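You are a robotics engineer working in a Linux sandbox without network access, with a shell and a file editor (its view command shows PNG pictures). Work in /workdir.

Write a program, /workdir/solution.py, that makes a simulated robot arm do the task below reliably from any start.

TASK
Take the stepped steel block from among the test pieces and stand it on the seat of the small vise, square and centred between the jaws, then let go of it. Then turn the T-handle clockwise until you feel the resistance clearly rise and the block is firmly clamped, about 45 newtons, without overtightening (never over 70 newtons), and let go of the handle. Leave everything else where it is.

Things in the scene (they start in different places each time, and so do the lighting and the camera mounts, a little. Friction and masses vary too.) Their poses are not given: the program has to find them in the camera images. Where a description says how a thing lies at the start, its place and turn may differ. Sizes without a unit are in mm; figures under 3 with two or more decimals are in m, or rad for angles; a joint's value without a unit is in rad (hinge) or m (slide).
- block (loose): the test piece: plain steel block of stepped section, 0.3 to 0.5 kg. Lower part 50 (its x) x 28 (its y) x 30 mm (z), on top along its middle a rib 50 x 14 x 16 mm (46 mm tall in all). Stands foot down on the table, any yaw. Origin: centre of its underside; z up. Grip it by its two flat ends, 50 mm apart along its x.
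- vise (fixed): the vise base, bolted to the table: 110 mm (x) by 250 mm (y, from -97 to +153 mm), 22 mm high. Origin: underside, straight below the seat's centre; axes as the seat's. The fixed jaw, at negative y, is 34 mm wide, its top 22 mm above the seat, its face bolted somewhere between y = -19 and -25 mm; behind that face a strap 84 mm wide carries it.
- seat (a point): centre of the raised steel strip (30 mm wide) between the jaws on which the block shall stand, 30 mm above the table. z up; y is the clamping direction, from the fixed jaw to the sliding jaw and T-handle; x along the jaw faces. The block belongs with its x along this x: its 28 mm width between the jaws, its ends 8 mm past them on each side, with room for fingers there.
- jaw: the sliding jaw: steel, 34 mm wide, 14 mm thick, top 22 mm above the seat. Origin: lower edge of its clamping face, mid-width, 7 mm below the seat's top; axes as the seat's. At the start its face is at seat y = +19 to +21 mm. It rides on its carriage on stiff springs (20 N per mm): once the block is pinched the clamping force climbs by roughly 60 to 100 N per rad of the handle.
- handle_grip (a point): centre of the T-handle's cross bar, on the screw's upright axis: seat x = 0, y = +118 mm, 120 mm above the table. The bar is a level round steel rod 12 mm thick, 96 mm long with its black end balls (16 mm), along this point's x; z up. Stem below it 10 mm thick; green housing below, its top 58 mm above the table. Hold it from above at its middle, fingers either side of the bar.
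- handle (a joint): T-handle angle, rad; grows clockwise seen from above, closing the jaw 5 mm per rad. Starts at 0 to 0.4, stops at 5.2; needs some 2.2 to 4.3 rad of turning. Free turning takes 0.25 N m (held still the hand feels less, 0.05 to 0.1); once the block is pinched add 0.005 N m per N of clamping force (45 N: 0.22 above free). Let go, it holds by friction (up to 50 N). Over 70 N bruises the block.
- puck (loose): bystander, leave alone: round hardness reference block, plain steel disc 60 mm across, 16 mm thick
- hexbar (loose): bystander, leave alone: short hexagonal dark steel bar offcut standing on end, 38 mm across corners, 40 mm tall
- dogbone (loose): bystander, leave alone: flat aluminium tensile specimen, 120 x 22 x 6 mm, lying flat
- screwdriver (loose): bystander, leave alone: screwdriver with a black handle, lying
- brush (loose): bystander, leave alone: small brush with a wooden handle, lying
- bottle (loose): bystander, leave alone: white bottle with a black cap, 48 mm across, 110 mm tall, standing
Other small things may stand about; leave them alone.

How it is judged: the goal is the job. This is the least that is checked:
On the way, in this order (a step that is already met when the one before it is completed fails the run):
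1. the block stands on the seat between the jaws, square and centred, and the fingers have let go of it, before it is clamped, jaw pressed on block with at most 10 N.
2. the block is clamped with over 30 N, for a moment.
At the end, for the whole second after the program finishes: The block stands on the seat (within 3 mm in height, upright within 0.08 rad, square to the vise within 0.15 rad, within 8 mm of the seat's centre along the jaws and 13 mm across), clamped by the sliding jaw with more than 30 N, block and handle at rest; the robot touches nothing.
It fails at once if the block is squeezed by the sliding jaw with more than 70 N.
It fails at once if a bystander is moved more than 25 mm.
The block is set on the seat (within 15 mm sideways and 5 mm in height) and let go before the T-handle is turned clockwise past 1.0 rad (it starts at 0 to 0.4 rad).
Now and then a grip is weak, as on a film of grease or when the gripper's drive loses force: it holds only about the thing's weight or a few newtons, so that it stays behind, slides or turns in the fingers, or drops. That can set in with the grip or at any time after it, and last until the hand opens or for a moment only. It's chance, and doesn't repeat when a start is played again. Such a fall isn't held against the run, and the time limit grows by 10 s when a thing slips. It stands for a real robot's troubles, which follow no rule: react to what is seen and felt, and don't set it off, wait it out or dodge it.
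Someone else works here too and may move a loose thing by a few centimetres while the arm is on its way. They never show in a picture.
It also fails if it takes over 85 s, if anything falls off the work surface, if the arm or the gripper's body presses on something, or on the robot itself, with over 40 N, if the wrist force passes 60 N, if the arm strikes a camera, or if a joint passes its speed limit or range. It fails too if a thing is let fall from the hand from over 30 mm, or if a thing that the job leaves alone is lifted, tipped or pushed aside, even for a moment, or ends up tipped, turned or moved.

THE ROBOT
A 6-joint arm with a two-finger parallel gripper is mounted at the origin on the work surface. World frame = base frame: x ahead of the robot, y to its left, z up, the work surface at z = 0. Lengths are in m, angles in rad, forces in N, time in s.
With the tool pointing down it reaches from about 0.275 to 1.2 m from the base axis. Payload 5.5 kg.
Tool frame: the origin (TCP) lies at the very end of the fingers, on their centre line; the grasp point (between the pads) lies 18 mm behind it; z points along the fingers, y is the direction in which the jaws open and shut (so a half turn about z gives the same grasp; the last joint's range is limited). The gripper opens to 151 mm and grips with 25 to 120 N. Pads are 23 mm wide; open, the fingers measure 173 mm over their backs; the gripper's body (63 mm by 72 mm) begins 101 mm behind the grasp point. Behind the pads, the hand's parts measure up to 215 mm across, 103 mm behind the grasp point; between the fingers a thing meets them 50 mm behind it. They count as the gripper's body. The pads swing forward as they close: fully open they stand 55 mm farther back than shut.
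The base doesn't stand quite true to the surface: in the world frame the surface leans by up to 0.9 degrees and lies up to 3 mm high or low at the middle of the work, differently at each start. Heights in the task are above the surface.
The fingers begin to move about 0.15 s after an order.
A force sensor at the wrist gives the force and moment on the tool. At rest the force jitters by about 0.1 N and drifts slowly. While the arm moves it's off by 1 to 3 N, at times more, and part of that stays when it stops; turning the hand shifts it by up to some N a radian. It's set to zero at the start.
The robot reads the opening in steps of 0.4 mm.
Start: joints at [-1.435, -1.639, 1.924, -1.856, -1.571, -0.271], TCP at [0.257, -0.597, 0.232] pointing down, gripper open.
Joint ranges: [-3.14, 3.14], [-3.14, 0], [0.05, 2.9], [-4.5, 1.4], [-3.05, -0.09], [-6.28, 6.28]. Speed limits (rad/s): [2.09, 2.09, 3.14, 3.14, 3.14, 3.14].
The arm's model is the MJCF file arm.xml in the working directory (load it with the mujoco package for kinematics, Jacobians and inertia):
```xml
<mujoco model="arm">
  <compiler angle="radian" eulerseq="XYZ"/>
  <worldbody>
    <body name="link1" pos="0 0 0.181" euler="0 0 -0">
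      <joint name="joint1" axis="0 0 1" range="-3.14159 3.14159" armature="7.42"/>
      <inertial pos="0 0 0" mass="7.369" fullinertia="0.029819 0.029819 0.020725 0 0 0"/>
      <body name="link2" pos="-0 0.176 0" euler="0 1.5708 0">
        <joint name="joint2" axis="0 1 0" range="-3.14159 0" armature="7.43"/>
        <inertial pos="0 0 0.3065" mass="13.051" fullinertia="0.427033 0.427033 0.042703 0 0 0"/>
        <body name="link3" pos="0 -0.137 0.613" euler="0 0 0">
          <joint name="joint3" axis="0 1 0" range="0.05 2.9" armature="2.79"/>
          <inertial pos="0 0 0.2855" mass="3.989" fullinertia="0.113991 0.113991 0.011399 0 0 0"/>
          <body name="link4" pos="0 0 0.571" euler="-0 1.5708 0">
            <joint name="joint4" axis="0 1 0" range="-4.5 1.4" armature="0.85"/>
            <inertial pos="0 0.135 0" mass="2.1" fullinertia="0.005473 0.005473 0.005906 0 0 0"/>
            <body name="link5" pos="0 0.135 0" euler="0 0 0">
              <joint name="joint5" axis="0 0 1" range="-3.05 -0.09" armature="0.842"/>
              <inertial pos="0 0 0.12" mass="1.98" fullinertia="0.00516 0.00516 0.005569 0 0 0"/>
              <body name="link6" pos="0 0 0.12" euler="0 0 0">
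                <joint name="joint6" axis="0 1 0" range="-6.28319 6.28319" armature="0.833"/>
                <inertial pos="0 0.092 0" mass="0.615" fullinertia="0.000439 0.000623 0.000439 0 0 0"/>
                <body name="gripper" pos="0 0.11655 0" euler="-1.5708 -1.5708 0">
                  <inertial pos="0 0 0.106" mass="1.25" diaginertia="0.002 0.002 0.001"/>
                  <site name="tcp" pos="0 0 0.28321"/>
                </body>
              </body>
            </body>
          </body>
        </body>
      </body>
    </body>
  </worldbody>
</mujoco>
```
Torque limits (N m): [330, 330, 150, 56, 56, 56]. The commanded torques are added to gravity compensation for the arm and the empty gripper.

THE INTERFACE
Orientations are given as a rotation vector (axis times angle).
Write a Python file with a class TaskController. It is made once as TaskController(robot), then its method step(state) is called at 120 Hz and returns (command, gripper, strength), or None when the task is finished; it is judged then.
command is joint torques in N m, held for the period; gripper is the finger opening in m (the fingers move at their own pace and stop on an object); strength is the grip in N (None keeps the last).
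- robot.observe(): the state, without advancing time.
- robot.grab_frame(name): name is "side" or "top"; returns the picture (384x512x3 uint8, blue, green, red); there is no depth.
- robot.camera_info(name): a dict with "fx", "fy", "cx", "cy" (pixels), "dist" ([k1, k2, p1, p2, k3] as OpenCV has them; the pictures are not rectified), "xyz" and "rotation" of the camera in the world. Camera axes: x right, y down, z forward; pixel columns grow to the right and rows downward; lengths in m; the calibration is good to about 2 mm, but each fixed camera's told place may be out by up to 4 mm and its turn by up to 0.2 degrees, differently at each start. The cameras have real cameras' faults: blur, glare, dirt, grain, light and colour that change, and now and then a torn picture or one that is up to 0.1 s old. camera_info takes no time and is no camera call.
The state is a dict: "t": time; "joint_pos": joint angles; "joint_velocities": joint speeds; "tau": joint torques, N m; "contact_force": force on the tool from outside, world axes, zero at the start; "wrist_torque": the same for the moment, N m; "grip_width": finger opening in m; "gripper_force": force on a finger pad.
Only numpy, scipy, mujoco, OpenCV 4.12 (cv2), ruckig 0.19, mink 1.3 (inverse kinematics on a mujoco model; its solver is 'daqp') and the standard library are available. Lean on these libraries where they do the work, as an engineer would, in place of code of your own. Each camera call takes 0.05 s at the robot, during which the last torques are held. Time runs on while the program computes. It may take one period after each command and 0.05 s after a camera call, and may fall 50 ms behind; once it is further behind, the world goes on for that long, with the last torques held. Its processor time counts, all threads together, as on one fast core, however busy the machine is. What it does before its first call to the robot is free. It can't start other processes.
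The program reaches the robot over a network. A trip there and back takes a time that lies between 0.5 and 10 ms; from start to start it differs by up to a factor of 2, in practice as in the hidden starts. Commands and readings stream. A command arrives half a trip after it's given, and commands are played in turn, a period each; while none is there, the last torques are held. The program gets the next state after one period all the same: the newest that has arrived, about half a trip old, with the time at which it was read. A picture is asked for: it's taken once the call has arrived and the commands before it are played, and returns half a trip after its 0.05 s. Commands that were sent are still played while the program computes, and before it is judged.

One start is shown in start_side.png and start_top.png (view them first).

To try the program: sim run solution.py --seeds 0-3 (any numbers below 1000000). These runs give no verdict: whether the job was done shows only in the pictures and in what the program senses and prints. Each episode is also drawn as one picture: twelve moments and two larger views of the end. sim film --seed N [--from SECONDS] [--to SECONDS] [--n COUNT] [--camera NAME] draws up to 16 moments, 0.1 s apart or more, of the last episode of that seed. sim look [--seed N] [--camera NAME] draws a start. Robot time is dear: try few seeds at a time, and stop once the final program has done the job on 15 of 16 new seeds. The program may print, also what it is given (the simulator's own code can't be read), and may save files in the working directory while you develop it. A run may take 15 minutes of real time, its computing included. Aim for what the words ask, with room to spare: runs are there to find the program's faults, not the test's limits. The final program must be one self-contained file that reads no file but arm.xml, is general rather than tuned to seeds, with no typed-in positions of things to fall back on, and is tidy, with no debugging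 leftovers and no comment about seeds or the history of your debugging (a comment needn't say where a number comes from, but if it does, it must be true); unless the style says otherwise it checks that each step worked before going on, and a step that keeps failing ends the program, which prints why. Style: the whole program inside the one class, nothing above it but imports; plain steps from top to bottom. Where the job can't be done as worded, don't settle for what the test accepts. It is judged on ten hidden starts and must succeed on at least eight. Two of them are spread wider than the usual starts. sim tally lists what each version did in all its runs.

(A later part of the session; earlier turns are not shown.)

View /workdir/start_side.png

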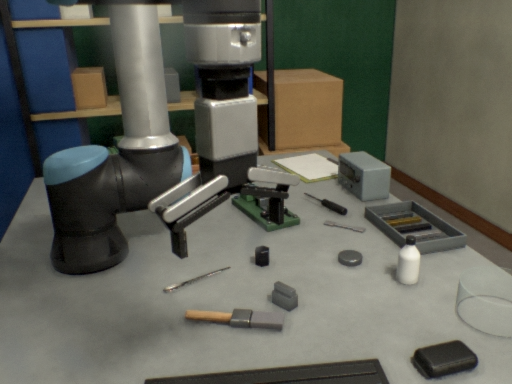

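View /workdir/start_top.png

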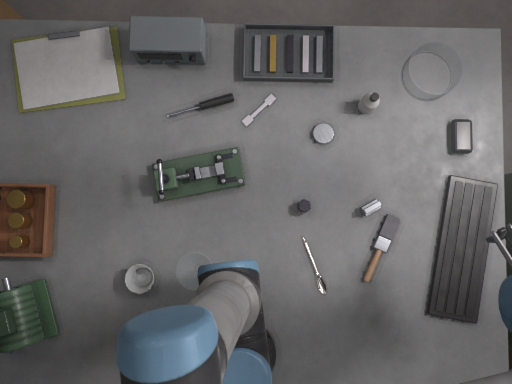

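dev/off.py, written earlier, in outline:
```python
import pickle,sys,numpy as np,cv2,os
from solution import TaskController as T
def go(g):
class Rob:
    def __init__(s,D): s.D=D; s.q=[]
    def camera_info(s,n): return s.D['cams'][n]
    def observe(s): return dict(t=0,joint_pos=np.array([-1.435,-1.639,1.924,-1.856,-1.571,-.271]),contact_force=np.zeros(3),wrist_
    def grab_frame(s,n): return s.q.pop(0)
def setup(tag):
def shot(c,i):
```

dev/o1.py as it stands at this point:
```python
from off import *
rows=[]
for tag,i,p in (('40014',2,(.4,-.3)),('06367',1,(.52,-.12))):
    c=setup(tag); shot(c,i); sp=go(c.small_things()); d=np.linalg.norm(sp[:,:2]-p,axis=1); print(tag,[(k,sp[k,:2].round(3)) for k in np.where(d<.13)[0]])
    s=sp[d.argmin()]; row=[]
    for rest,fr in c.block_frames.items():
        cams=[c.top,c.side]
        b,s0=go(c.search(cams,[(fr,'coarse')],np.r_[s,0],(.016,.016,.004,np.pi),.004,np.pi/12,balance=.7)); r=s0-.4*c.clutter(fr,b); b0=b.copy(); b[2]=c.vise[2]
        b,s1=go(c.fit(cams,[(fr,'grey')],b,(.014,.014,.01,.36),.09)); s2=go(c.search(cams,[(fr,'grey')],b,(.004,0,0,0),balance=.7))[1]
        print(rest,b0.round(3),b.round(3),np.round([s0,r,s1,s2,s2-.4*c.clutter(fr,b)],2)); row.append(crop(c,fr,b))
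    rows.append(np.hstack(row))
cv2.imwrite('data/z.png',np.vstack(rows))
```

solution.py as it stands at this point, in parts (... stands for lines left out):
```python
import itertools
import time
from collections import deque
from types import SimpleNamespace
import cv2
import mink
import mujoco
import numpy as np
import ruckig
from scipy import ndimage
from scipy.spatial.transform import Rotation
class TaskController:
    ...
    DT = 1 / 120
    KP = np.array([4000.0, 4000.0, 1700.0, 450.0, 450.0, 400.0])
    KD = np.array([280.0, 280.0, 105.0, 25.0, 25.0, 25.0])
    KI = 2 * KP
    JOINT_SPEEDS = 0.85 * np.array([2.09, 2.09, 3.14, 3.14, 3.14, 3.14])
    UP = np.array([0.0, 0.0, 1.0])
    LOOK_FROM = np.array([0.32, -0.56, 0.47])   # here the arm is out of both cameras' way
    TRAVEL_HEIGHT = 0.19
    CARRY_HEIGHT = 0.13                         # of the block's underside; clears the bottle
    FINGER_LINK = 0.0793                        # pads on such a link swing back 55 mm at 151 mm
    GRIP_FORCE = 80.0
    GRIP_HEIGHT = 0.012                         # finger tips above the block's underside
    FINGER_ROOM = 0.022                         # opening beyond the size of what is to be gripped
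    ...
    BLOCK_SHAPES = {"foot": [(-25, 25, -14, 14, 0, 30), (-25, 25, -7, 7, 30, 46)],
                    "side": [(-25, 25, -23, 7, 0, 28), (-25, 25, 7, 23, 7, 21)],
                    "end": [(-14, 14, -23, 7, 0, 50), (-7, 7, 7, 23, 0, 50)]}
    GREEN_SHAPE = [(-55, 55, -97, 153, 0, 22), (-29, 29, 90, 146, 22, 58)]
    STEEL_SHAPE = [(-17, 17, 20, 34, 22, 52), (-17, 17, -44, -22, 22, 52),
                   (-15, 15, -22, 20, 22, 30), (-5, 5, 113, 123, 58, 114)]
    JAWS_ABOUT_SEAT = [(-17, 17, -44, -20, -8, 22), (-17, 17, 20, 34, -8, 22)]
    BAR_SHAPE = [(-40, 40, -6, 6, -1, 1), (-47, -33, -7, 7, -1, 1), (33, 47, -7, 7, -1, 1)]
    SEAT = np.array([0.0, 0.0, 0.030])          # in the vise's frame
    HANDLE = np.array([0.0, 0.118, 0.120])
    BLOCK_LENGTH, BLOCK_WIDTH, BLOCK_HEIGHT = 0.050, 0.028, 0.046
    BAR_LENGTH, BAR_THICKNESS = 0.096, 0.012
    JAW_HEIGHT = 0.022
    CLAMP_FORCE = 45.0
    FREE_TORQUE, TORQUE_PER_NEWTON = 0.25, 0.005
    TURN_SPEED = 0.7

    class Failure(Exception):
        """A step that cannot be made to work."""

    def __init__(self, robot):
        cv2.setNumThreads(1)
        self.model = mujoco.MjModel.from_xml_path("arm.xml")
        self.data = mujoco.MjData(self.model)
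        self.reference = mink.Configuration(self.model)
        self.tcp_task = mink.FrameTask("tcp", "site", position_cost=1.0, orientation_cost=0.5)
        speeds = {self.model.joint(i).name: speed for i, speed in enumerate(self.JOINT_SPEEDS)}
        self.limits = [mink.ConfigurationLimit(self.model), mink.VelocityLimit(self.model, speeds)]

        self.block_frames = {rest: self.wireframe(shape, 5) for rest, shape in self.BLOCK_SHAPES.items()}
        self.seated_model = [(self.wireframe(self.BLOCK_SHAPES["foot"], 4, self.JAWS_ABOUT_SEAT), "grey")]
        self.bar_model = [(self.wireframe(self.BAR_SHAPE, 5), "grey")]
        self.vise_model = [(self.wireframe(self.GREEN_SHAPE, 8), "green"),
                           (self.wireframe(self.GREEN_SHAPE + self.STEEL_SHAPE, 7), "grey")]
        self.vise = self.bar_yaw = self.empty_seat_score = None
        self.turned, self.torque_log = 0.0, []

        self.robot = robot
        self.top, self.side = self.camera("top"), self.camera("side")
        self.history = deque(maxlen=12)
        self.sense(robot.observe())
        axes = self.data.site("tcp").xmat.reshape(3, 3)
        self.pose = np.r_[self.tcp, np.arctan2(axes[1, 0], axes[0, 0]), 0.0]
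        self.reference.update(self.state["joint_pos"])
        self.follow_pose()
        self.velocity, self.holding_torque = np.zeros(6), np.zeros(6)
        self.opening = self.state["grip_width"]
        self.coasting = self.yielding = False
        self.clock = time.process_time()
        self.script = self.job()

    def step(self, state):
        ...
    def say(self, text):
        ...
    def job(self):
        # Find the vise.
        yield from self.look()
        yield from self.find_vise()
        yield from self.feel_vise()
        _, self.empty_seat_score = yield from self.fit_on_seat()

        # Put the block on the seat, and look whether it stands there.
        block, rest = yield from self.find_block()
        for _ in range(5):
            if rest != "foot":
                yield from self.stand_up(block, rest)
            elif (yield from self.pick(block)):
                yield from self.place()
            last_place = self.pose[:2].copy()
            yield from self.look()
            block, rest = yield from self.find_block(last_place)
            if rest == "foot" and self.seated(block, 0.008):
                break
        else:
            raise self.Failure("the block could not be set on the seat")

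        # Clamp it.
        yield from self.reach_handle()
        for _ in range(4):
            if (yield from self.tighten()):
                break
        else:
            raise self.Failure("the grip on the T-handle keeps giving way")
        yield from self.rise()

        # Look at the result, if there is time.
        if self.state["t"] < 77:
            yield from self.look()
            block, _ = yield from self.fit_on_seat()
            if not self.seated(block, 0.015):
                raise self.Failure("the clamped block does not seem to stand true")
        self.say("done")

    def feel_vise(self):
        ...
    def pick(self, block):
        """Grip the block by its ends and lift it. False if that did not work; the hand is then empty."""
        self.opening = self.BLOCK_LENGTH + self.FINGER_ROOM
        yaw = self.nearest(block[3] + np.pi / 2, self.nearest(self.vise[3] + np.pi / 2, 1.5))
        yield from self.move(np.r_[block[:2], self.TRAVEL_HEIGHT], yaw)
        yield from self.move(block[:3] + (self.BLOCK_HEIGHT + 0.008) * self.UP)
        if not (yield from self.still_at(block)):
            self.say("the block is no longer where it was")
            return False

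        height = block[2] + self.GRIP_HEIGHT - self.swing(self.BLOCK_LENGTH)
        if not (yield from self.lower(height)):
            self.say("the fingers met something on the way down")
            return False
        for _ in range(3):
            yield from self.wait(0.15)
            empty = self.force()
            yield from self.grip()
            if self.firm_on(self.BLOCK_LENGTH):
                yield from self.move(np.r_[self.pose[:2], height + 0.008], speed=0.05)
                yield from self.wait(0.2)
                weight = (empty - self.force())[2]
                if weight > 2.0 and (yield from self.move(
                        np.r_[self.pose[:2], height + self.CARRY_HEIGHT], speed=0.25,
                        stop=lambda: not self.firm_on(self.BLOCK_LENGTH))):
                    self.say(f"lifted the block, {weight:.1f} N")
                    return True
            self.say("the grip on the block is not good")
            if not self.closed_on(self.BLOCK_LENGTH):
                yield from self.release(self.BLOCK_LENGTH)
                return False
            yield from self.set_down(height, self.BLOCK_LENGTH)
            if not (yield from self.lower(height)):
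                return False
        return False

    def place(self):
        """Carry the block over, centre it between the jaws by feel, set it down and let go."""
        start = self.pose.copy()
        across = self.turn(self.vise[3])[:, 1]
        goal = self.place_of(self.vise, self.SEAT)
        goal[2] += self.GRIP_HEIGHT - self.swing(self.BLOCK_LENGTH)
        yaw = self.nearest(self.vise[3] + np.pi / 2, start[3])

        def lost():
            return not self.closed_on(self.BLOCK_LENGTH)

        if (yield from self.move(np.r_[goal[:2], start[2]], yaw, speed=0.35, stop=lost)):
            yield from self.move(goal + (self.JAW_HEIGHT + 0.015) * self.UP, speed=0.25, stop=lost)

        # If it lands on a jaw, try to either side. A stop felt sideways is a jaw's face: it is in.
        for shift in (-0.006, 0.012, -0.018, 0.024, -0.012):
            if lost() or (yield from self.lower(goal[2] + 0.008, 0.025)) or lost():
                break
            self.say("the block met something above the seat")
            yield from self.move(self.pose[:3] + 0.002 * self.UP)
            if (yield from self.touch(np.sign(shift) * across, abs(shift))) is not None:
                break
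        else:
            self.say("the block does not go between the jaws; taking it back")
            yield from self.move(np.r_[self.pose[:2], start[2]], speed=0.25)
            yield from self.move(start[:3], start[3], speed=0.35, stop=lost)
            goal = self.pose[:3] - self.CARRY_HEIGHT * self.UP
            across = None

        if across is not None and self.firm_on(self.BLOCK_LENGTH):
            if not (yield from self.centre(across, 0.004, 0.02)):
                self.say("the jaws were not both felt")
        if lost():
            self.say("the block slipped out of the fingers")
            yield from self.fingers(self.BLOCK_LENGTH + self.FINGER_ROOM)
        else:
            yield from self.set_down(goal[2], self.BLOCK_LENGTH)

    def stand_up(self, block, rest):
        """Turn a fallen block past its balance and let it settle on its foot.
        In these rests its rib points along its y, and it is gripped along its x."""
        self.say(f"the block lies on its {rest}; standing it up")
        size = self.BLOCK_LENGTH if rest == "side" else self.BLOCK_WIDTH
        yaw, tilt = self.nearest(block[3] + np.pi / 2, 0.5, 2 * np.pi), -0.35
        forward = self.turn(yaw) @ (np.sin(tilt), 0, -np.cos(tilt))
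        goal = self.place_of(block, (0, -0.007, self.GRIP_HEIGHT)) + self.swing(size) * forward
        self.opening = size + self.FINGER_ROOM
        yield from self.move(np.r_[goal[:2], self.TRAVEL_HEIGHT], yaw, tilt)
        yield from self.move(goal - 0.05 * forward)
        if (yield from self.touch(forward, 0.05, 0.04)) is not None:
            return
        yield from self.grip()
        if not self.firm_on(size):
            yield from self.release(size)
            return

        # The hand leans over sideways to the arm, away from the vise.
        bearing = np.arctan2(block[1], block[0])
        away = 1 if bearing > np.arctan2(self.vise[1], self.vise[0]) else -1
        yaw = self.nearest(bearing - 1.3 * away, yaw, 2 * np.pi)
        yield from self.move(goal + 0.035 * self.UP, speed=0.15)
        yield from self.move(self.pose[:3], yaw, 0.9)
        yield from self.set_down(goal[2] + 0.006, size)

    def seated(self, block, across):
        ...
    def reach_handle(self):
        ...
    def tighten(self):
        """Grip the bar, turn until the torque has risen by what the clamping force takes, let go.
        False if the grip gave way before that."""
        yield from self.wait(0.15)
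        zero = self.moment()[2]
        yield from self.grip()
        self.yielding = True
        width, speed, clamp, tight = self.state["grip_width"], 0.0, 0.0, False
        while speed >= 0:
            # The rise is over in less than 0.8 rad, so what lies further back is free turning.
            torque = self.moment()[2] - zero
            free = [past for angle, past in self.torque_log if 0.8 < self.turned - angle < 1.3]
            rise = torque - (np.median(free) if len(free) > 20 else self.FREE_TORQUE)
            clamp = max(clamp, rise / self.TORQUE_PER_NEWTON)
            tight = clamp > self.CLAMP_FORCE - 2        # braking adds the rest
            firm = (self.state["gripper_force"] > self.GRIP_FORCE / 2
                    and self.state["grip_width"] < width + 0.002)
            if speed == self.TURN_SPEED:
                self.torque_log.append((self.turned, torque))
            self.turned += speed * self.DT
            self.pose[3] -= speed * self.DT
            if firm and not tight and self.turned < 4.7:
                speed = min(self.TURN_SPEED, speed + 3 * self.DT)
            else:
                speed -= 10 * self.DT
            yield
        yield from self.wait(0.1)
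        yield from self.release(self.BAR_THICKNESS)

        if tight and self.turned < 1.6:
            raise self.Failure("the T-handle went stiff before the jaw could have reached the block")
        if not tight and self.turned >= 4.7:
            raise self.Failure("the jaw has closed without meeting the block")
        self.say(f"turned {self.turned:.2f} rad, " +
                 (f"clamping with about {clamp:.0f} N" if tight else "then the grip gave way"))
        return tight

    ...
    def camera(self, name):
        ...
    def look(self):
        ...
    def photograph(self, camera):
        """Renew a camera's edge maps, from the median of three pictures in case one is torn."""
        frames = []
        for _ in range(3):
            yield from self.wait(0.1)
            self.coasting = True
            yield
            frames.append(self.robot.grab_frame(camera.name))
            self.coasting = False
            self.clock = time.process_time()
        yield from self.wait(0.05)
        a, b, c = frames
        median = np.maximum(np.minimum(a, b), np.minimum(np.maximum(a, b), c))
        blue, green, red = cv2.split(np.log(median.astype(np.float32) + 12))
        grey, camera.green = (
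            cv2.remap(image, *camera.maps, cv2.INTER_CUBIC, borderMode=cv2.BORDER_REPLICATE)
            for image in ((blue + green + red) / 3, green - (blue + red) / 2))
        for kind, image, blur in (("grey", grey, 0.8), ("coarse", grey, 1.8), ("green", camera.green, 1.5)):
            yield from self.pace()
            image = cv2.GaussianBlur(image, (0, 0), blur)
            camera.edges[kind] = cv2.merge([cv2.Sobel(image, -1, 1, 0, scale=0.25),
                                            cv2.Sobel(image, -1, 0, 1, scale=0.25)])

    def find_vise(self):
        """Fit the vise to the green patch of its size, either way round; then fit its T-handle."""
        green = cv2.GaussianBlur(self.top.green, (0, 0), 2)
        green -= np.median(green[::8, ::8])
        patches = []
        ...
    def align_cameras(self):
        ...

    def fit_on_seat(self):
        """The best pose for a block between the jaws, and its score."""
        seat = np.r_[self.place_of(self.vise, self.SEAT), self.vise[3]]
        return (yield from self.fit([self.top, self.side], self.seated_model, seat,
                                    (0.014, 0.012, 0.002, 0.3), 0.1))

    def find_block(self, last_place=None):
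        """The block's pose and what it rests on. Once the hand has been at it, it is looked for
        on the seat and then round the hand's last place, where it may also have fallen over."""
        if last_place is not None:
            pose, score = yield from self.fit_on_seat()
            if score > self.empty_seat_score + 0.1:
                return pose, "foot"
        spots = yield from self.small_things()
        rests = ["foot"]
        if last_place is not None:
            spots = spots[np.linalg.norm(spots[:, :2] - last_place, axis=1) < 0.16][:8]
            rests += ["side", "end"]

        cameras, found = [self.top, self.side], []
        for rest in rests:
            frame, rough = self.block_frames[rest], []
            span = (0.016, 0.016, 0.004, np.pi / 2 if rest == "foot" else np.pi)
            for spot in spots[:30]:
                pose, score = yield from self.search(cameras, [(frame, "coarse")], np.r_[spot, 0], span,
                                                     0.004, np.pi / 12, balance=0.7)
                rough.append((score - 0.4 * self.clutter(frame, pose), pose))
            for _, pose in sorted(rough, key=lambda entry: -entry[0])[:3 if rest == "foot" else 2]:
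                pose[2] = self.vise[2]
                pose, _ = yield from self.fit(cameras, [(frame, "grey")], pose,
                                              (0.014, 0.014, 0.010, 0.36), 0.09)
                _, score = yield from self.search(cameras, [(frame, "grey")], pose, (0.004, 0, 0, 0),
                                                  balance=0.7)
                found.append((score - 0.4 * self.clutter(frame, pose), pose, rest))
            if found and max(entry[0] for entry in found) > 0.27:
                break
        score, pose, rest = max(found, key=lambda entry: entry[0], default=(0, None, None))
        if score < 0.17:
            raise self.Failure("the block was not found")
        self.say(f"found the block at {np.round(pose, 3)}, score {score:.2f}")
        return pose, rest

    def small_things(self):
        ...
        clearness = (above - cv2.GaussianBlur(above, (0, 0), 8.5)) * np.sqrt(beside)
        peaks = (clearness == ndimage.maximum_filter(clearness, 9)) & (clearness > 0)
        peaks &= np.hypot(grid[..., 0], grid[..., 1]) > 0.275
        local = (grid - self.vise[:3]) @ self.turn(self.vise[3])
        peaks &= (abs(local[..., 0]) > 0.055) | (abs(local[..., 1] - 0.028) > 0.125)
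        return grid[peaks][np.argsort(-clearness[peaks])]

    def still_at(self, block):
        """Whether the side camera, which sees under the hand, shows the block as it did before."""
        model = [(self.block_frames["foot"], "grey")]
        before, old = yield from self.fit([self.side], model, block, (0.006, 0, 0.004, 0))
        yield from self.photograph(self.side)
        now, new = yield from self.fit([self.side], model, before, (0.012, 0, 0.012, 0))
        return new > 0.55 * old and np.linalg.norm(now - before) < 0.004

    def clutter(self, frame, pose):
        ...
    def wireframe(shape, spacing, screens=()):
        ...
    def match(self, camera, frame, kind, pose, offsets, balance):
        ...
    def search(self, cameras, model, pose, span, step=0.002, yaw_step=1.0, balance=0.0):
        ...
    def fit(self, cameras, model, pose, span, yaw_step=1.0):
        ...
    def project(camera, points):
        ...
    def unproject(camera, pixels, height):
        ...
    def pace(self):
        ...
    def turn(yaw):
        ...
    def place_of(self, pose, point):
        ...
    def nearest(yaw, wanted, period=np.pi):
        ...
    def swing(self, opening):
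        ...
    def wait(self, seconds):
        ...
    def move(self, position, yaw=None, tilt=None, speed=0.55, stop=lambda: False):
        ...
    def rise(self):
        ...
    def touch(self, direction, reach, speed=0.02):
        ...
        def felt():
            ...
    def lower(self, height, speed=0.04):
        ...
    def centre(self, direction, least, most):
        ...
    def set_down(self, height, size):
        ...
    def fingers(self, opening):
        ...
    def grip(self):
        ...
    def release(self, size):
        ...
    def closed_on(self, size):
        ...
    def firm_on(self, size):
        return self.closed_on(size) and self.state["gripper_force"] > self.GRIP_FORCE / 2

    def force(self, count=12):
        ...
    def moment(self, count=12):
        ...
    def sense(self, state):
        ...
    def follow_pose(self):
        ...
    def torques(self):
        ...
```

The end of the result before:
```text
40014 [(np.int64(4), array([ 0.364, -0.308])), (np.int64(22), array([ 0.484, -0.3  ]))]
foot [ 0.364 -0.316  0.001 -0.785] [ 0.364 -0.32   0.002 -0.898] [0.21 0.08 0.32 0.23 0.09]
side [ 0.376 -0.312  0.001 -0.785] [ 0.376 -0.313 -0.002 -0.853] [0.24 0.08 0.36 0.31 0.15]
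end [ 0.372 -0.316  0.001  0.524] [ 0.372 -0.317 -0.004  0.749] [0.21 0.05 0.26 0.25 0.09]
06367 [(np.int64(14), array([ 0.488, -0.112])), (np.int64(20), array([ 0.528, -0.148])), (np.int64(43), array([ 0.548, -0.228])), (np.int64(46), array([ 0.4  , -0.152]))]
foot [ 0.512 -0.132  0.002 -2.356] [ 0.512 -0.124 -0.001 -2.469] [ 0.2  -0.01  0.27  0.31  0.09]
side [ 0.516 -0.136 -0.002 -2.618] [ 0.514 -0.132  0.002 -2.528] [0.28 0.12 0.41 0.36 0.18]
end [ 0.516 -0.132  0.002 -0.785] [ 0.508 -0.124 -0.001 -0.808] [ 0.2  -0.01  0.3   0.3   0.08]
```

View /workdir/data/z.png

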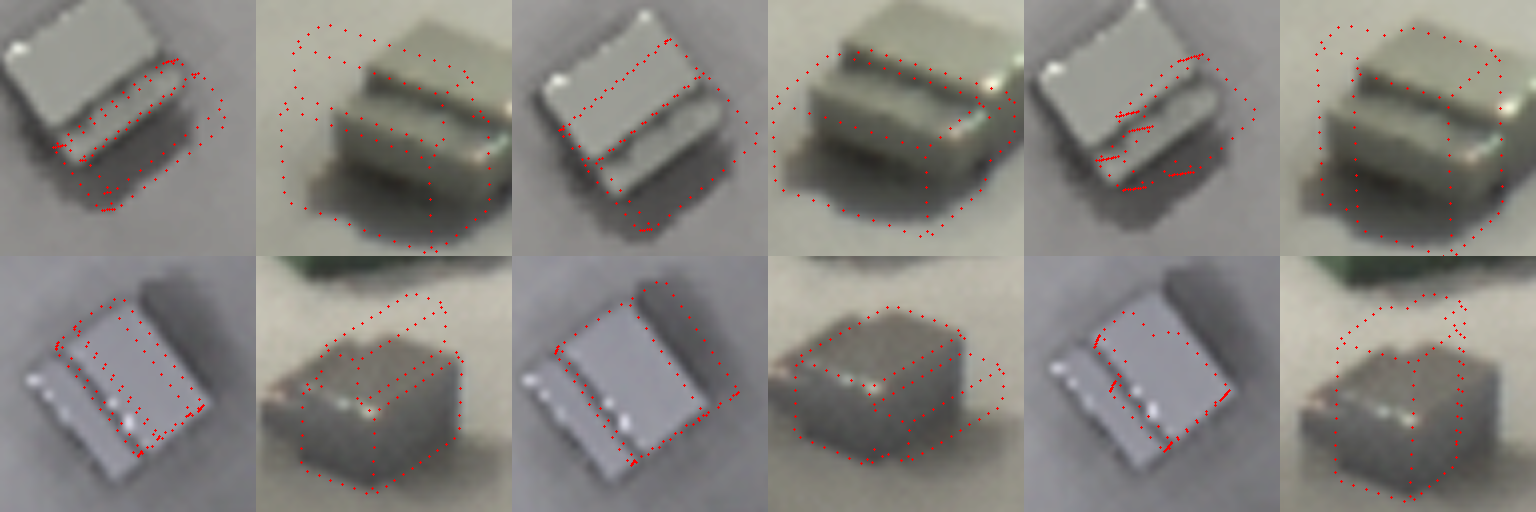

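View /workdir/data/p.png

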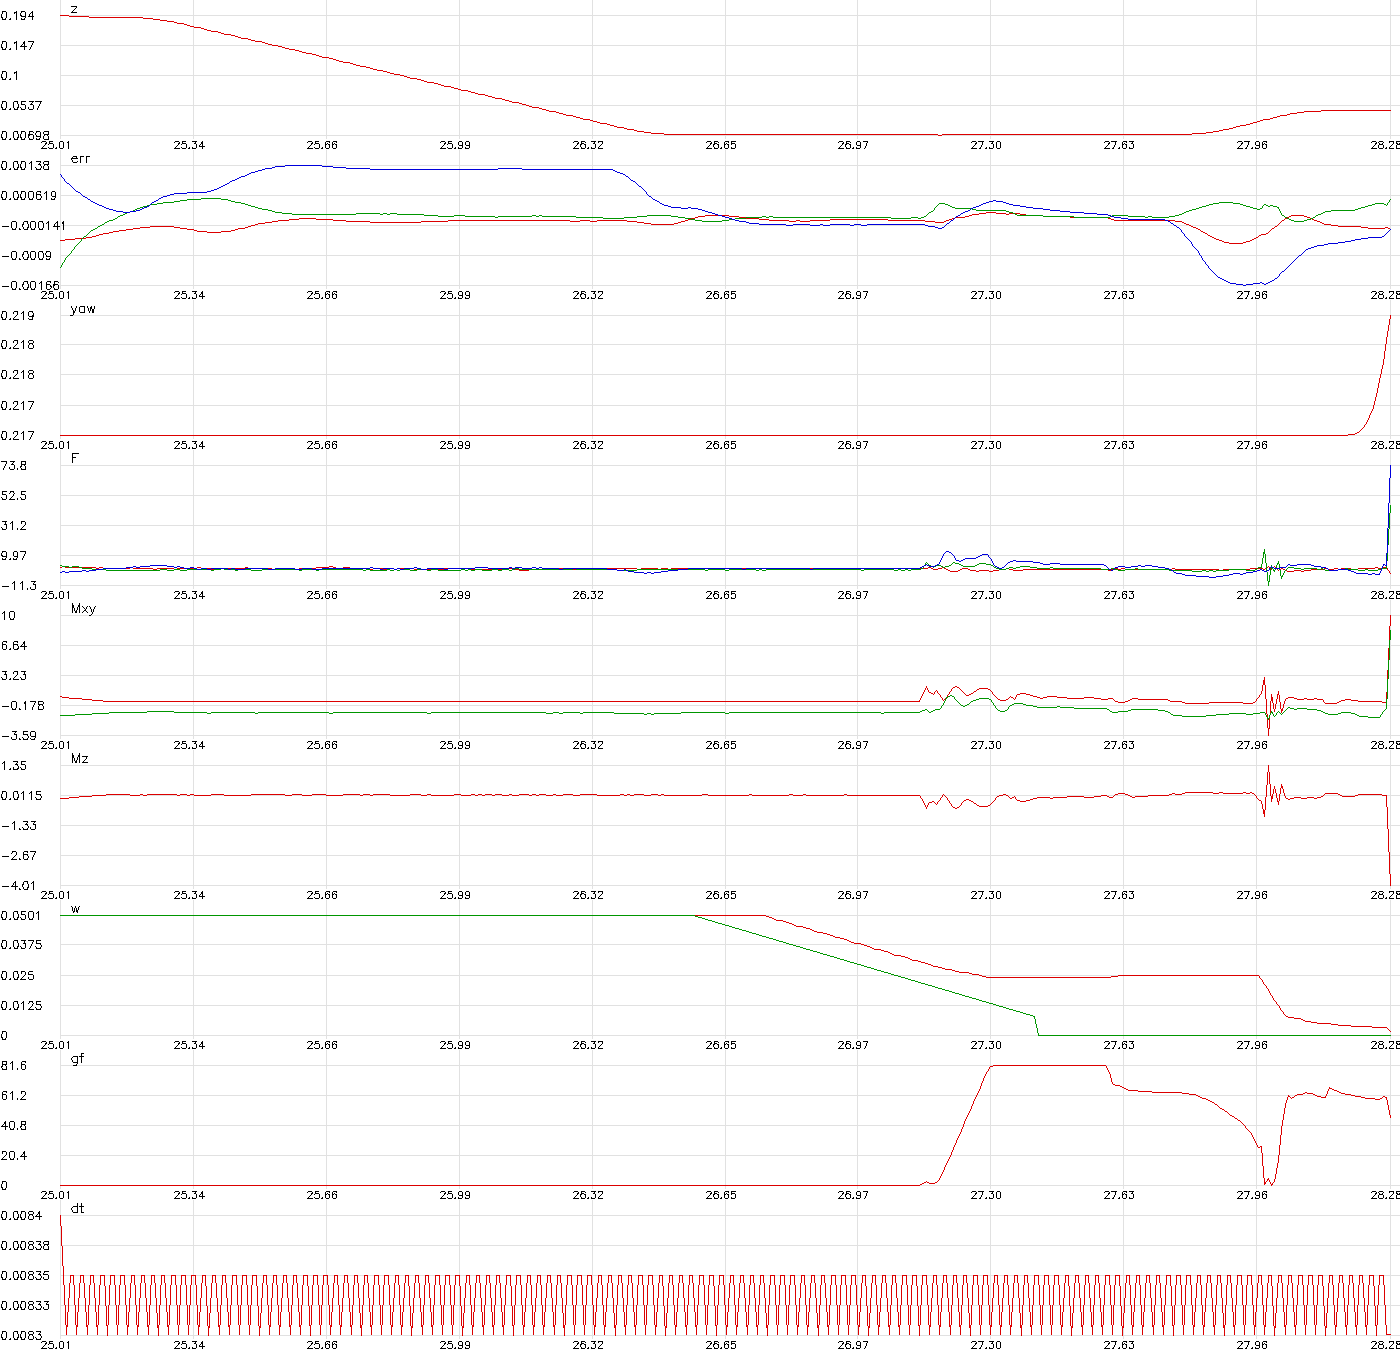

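```bash
cd /workdir; python - <<'E'
s=open('solution.py').read()
def rep(a,b):
    global s
    assert s.count(a)==1,(s.count(a),a); s=s.replace(a,b)
def between(a,b,new):
    global s
    i=s.index(a); j=s.index(b,i); s=s[:i]+new+s[j:]
between("    def find_block(self","    def still_at",'''    def find_block(self):
        """Try the standing block on every small thing that both cameras show."""
        above, beside = self.first_busy = yield from self.busy_maps()
        spots = self.peaks((above - cv2.GaussianBlur(above, (0, 0), 8.5)) * np.sqrt(beside), 30)
        score, pose = yield from self.fit_block("foot", spots, 0.016, 1)
        if score < 0.17:
            raise self.Failure("the block was not found")
        self.say(f"found the block at {np.round(pose, 3)}")
        return pose

    def find_block_again(self, old):
        """The block's pose and what it rests on, now that it may have been placed, moved or dropped.
        Only the seat, its old place and places with something new count, to spare the bystanders."""
        pose, score = yield from self.fit_on_seat()
        if score > self.empty_seat_score + 0.1:
            return pose, "foot"
        above, beside = np.maximum(np.subtract((yield from self.busy_maps()), self.first_busy), 0)
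        spots = [old[:3], *self.peaks(cv2.GaussianBlur(above, (0, 0), 4) * cv2.GaussianBlur(beside, (0, 0), 4), 2)]
        best = (0.2, None, None)
        for rest, sectors in (("foot", 2), ("side", 4), ("end", 4)):
            if best[0] < 0.28:
                score, pose = yield from self.fit_block(rest, spots, 0.032, sectors)
                best = max(best, (score, pose, rest), key=lambda entry: entry[0])
        _, pose, rest = best
        if pose is None:
            raise self.Failure("the block was not found again")
        self.say(f"found the block on its {rest} at {np.round(pose, 3)}")
        return pose, rest

    def fit_block(self, rest, spots, radius, sectors):
        """The best score and pose near these spots: roughly for each spot and sector of yaw, then
        closely for the best three. Edges that run on round the outline count against a pose."""
        cameras, frame = [self.top, self.side], self.block_frames[rest]
        sector = (np.pi if rest == "foot" else 2 * np.pi) / sectors
        rough, close = [], []
        for spot, i in itertools.product(spots, range(sectors)):
            pose, score = yield from self.search(
                cameras, [(frame, "coarse")], np.r_[spot[:2], self.vise[2], i * sector],
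                (radius, radius, 0.004, sector / 2), 0.004, np.pi / 12, balance=0.7)
            rough.append((score - 0.4 * self.clutter(frame, pose), pose))
        for _, pose in sorted(rough, key=lambda entry: -entry[0])[:3]:
            pose[2] = self.vise[2]
            pose, _ = yield from self.fit(cameras, [(frame, "grey")], pose, (0.014, 0.014, 0.010, 0.36), 0.09)
            _, score = yield from self.search(cameras, [(frame, "grey")], pose, (0.004, 0, 0, 0), balance=0.7)
            close.append((score - 0.4 * self.clutter(frame, pose), pose))
        return max(close, key=lambda entry: entry[0], default=(0.0, None))

    def busy_maps(self):
        """For each camera, how many edges it shows at half a block's height above each grid cell."""
        maps = []
        for camera in (self.top, self.side):
            slope = cv2.magnitude(*cv2.split(camera.edges["grey"]))
            busy = cv2.GaussianBlur(slope / (slope + 0.05), (0, 0), 1.5)
            pixels = self.project(camera, self.GRID + (self.vise[2] + self.BLOCK_HEIGHT / 2) * self.UP)
            busy = cv2.remap(busy, pixels.astype(np.float32), None, cv2.INTER_LINEAR)
            maps.append(cv2.GaussianBlur(busy, (0, 0), 3))
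            yield from self.pace()
        return maps

    def peaks(self, values, count):
        """The grid cells with the highest local peaks, within reach and off the vise."""
        local = (self.GRID - self.vise[:3]) @ self.turn(self.vise[3])
        chosen = ((values == ndimage.maximum_filter(values, 9)) & (values > 0)
                  & (np.linalg.norm(self.GRID, axis=-1) > 0.275)
                  & ((abs(local[..., 0]) > 0.055) | (abs(local[..., 1] - 0.028) > 0.125)))
        return self.GRID[chosen][np.argsort(-values[chosen])[:count]]

''')
rep('''    TURN_SPEED = 0.7
''','''    TURN_SPEED = 0.7
    GRID = np.mgrid[0.1:1.0:0.004, -0.7:0.7:0.004, 0:1][..., 0].transpose(1, 2, 0)   # over the table
''')
rep("self.empty_seat_score = None","self.empty_seat_score = self.first_busy = None")
rep("block, rest = yield from self.find_block()","block, rest = (yield from self.find_block()), \"foot\"")
rep("            last_place = self.pose[:2].copy()\n","")
rep("self.find_block(last_place)","self.find_block_again(block)")
between('''        for _ in range(3):
            yield from self.wait(0.15)
            empty''',"    def place(self)",'''        for _ in range(3):
            if (yield from self.take(self.BLOCK_LENGTH)) and (yield from self.move(
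                    np.r_[self.pose[:2], height + self.CARRY_HEIGHT], speed=0.25,
                    stop=lambda: not self.firm_on(self.BLOCK_LENGTH))):
                return True
            self.say("the grip on the block is not good")
            if not self.closed_on(self.BLOCK_LENGTH):
                yield from self.release(self.BLOCK_LENGTH)
                return False
            yield from self.set_down(height, self.BLOCK_LENGTH)
            if not (yield from self.lower(height)):
                return False
        return False

    def take(self, size):
        """Grip and lift a little. True if the grip is firm and the block's weight is felt."""
        yield from self.wait(0.15)
        empty = self.force()
        yield from self.grip()
        if not self.firm_on(size):
            return False
        yield from self.move(self.pose[:3] + 0.007 * self.UP, speed=0.05)
        yield from self.wait(0.2)
        return (empty - self.force())[2] > 2.0 and self.firm_on(size)

''')
rep('''        yield from self.grip()
        if not self.firm_on(size):
            yield from self.release(size)
            return
''','''        if not (yield from self.take(size)):
            self.say("the grip on the block is not good")
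            yield from self.release(size)
            return
''')
rep('''        self.say(f"the block lies on its {rest}; standing it up")\n''','')
rep('''        yield from self.move(goal + 0.035 * self.UP, speed=0.15)
        yield from self.move(self.pose[:3], yaw, 0.9)
        yield from self.set_down(goal[2] + 0.006, size)
''','''        if (yield from self.move(goal + 0.035 * self.UP, speed=0.15, stop=lambda: not self.firm_on(size))):
            yield from self.move(self.pose[:3], yaw, 0.9, stop=lambda: not self.firm_on(size))
        yield from self.set_down(goal[2] + 0.006, size)
''')
rep('''self.state["gripper_force"] > self.GRIP_FORCE / 2
                    and''','''self.state["gripper_force"] > 0.85 * self.GRIP_FORCE
                    and''')
rep('''self.state["gripper_force"] > self.GRIP_FORCE / 2''','''self.state["gripper_force"] > 0.85 * self.GRIP_FORCE''')
open('solution.py','w').write(s)
E
cat > dev/o2.py <<'E'
from off import *
import time
rows=[]
class T2: pass
for tag,i in (('40014',2),('40014',4),('06367',1),('56768',1),('85595',1),('77647',1),('22567',1),('27495',1),('27495',2)):
    c=setup(tag); shot(c,0); c.empty_seat_score=go(c.fit_on_seat())[1]; b=go(c.find_block()); shot(c,i)
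    fb=c.fit_block
    def f(*a):
        r=yield from fb(*a); print('   ',a[0],round(r[0],2)); return r
    c.fit_block=f; t=time.time()
    try: p,rest=go(c.find_block_again(b)); rows.append(crop(c,c.block_frames[rest],p))
    except c.Failure as e: print(e); rows.append(np.zeros((256,512,3),np.uint8))
    print(tag,time.time()-t)
cv2.imwrite('data/z.png',np.vstack([np.hstack(rows[k:k+3]) for k in (0,3,6)]))
E
python dev/o2.py
```

View /workdir/data/z.png

```text
  0.0 s  found the block at [ 0.398 -0.291 -0.002  0.307]
    foot 0.1
    side 0.34
  0.0 s  found the block on its side at [ 0.386 -0.303 -0.001  2.244]
40014 1.6370902061462402
  0.0 s  found the block at [ 0.398 -0.291 -0.002  0.307]
    foot 0.14
    side 0.34
  0.0 s  found the block on its side at [ 0.386 -0.303 -0.001  2.244]
40014 1.9178571701049805
  0.0 s  found the block at [ 0.511 -0.377 -0.001  0.898]
    foot 0.09
    side 0.3
  0.0 s  found the block on its side at [ 0.506 -0.12   0.001  0.695]
06367 1.8507475852966309
  0.0 s  found the block at [ 0.597 -0.233 -0.002  0.718]
    foot 0.29
  0.0 s  found the block on its foot at [ 0.579 -0.26  -0.001  0.718]
56768 0.9221057891845703
  0.0 s  found the block at [ 0.511 -0.232  0.     0.022]
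    foot 0.36
  0.0 s  found the block on its foot at [ 0.527 -0.24  -0.001  0.   ]
85595 0.8172128200531006
  0.0 s  found the block at [ 0.386 -0.388 -0.    -1.115]
    foot 0.32
  0.0 s  found the block on its foot at [ 0.376 -0.364 -0.002  2.027]
77647 0.9732122421264648
  0.0 s  found the block at [ 0.399 -0.267  0.005  1.354]
    foot 0.35
  0.0 s  found the block on its foot at [ 0.408 -0.256  0.002  1.331]
22567 0.9910249710083008
  0.0 s  found the block at [ 0.655 -0.249 -0.006  0.935]
    foot 0.3
  0.0 s  found the block on its foot at [ 0.636 -0.26  -0.005  0.935]
27495 0.9935464859008789
  0.0 s  found the block at [ 0.655 -0.249 -0.006  0.935]
    foot 0.33
  0.0 s  found the block on its foot at [ 0.636 -0.26  -0.005  0.943]
27495 1.022282600402832
```

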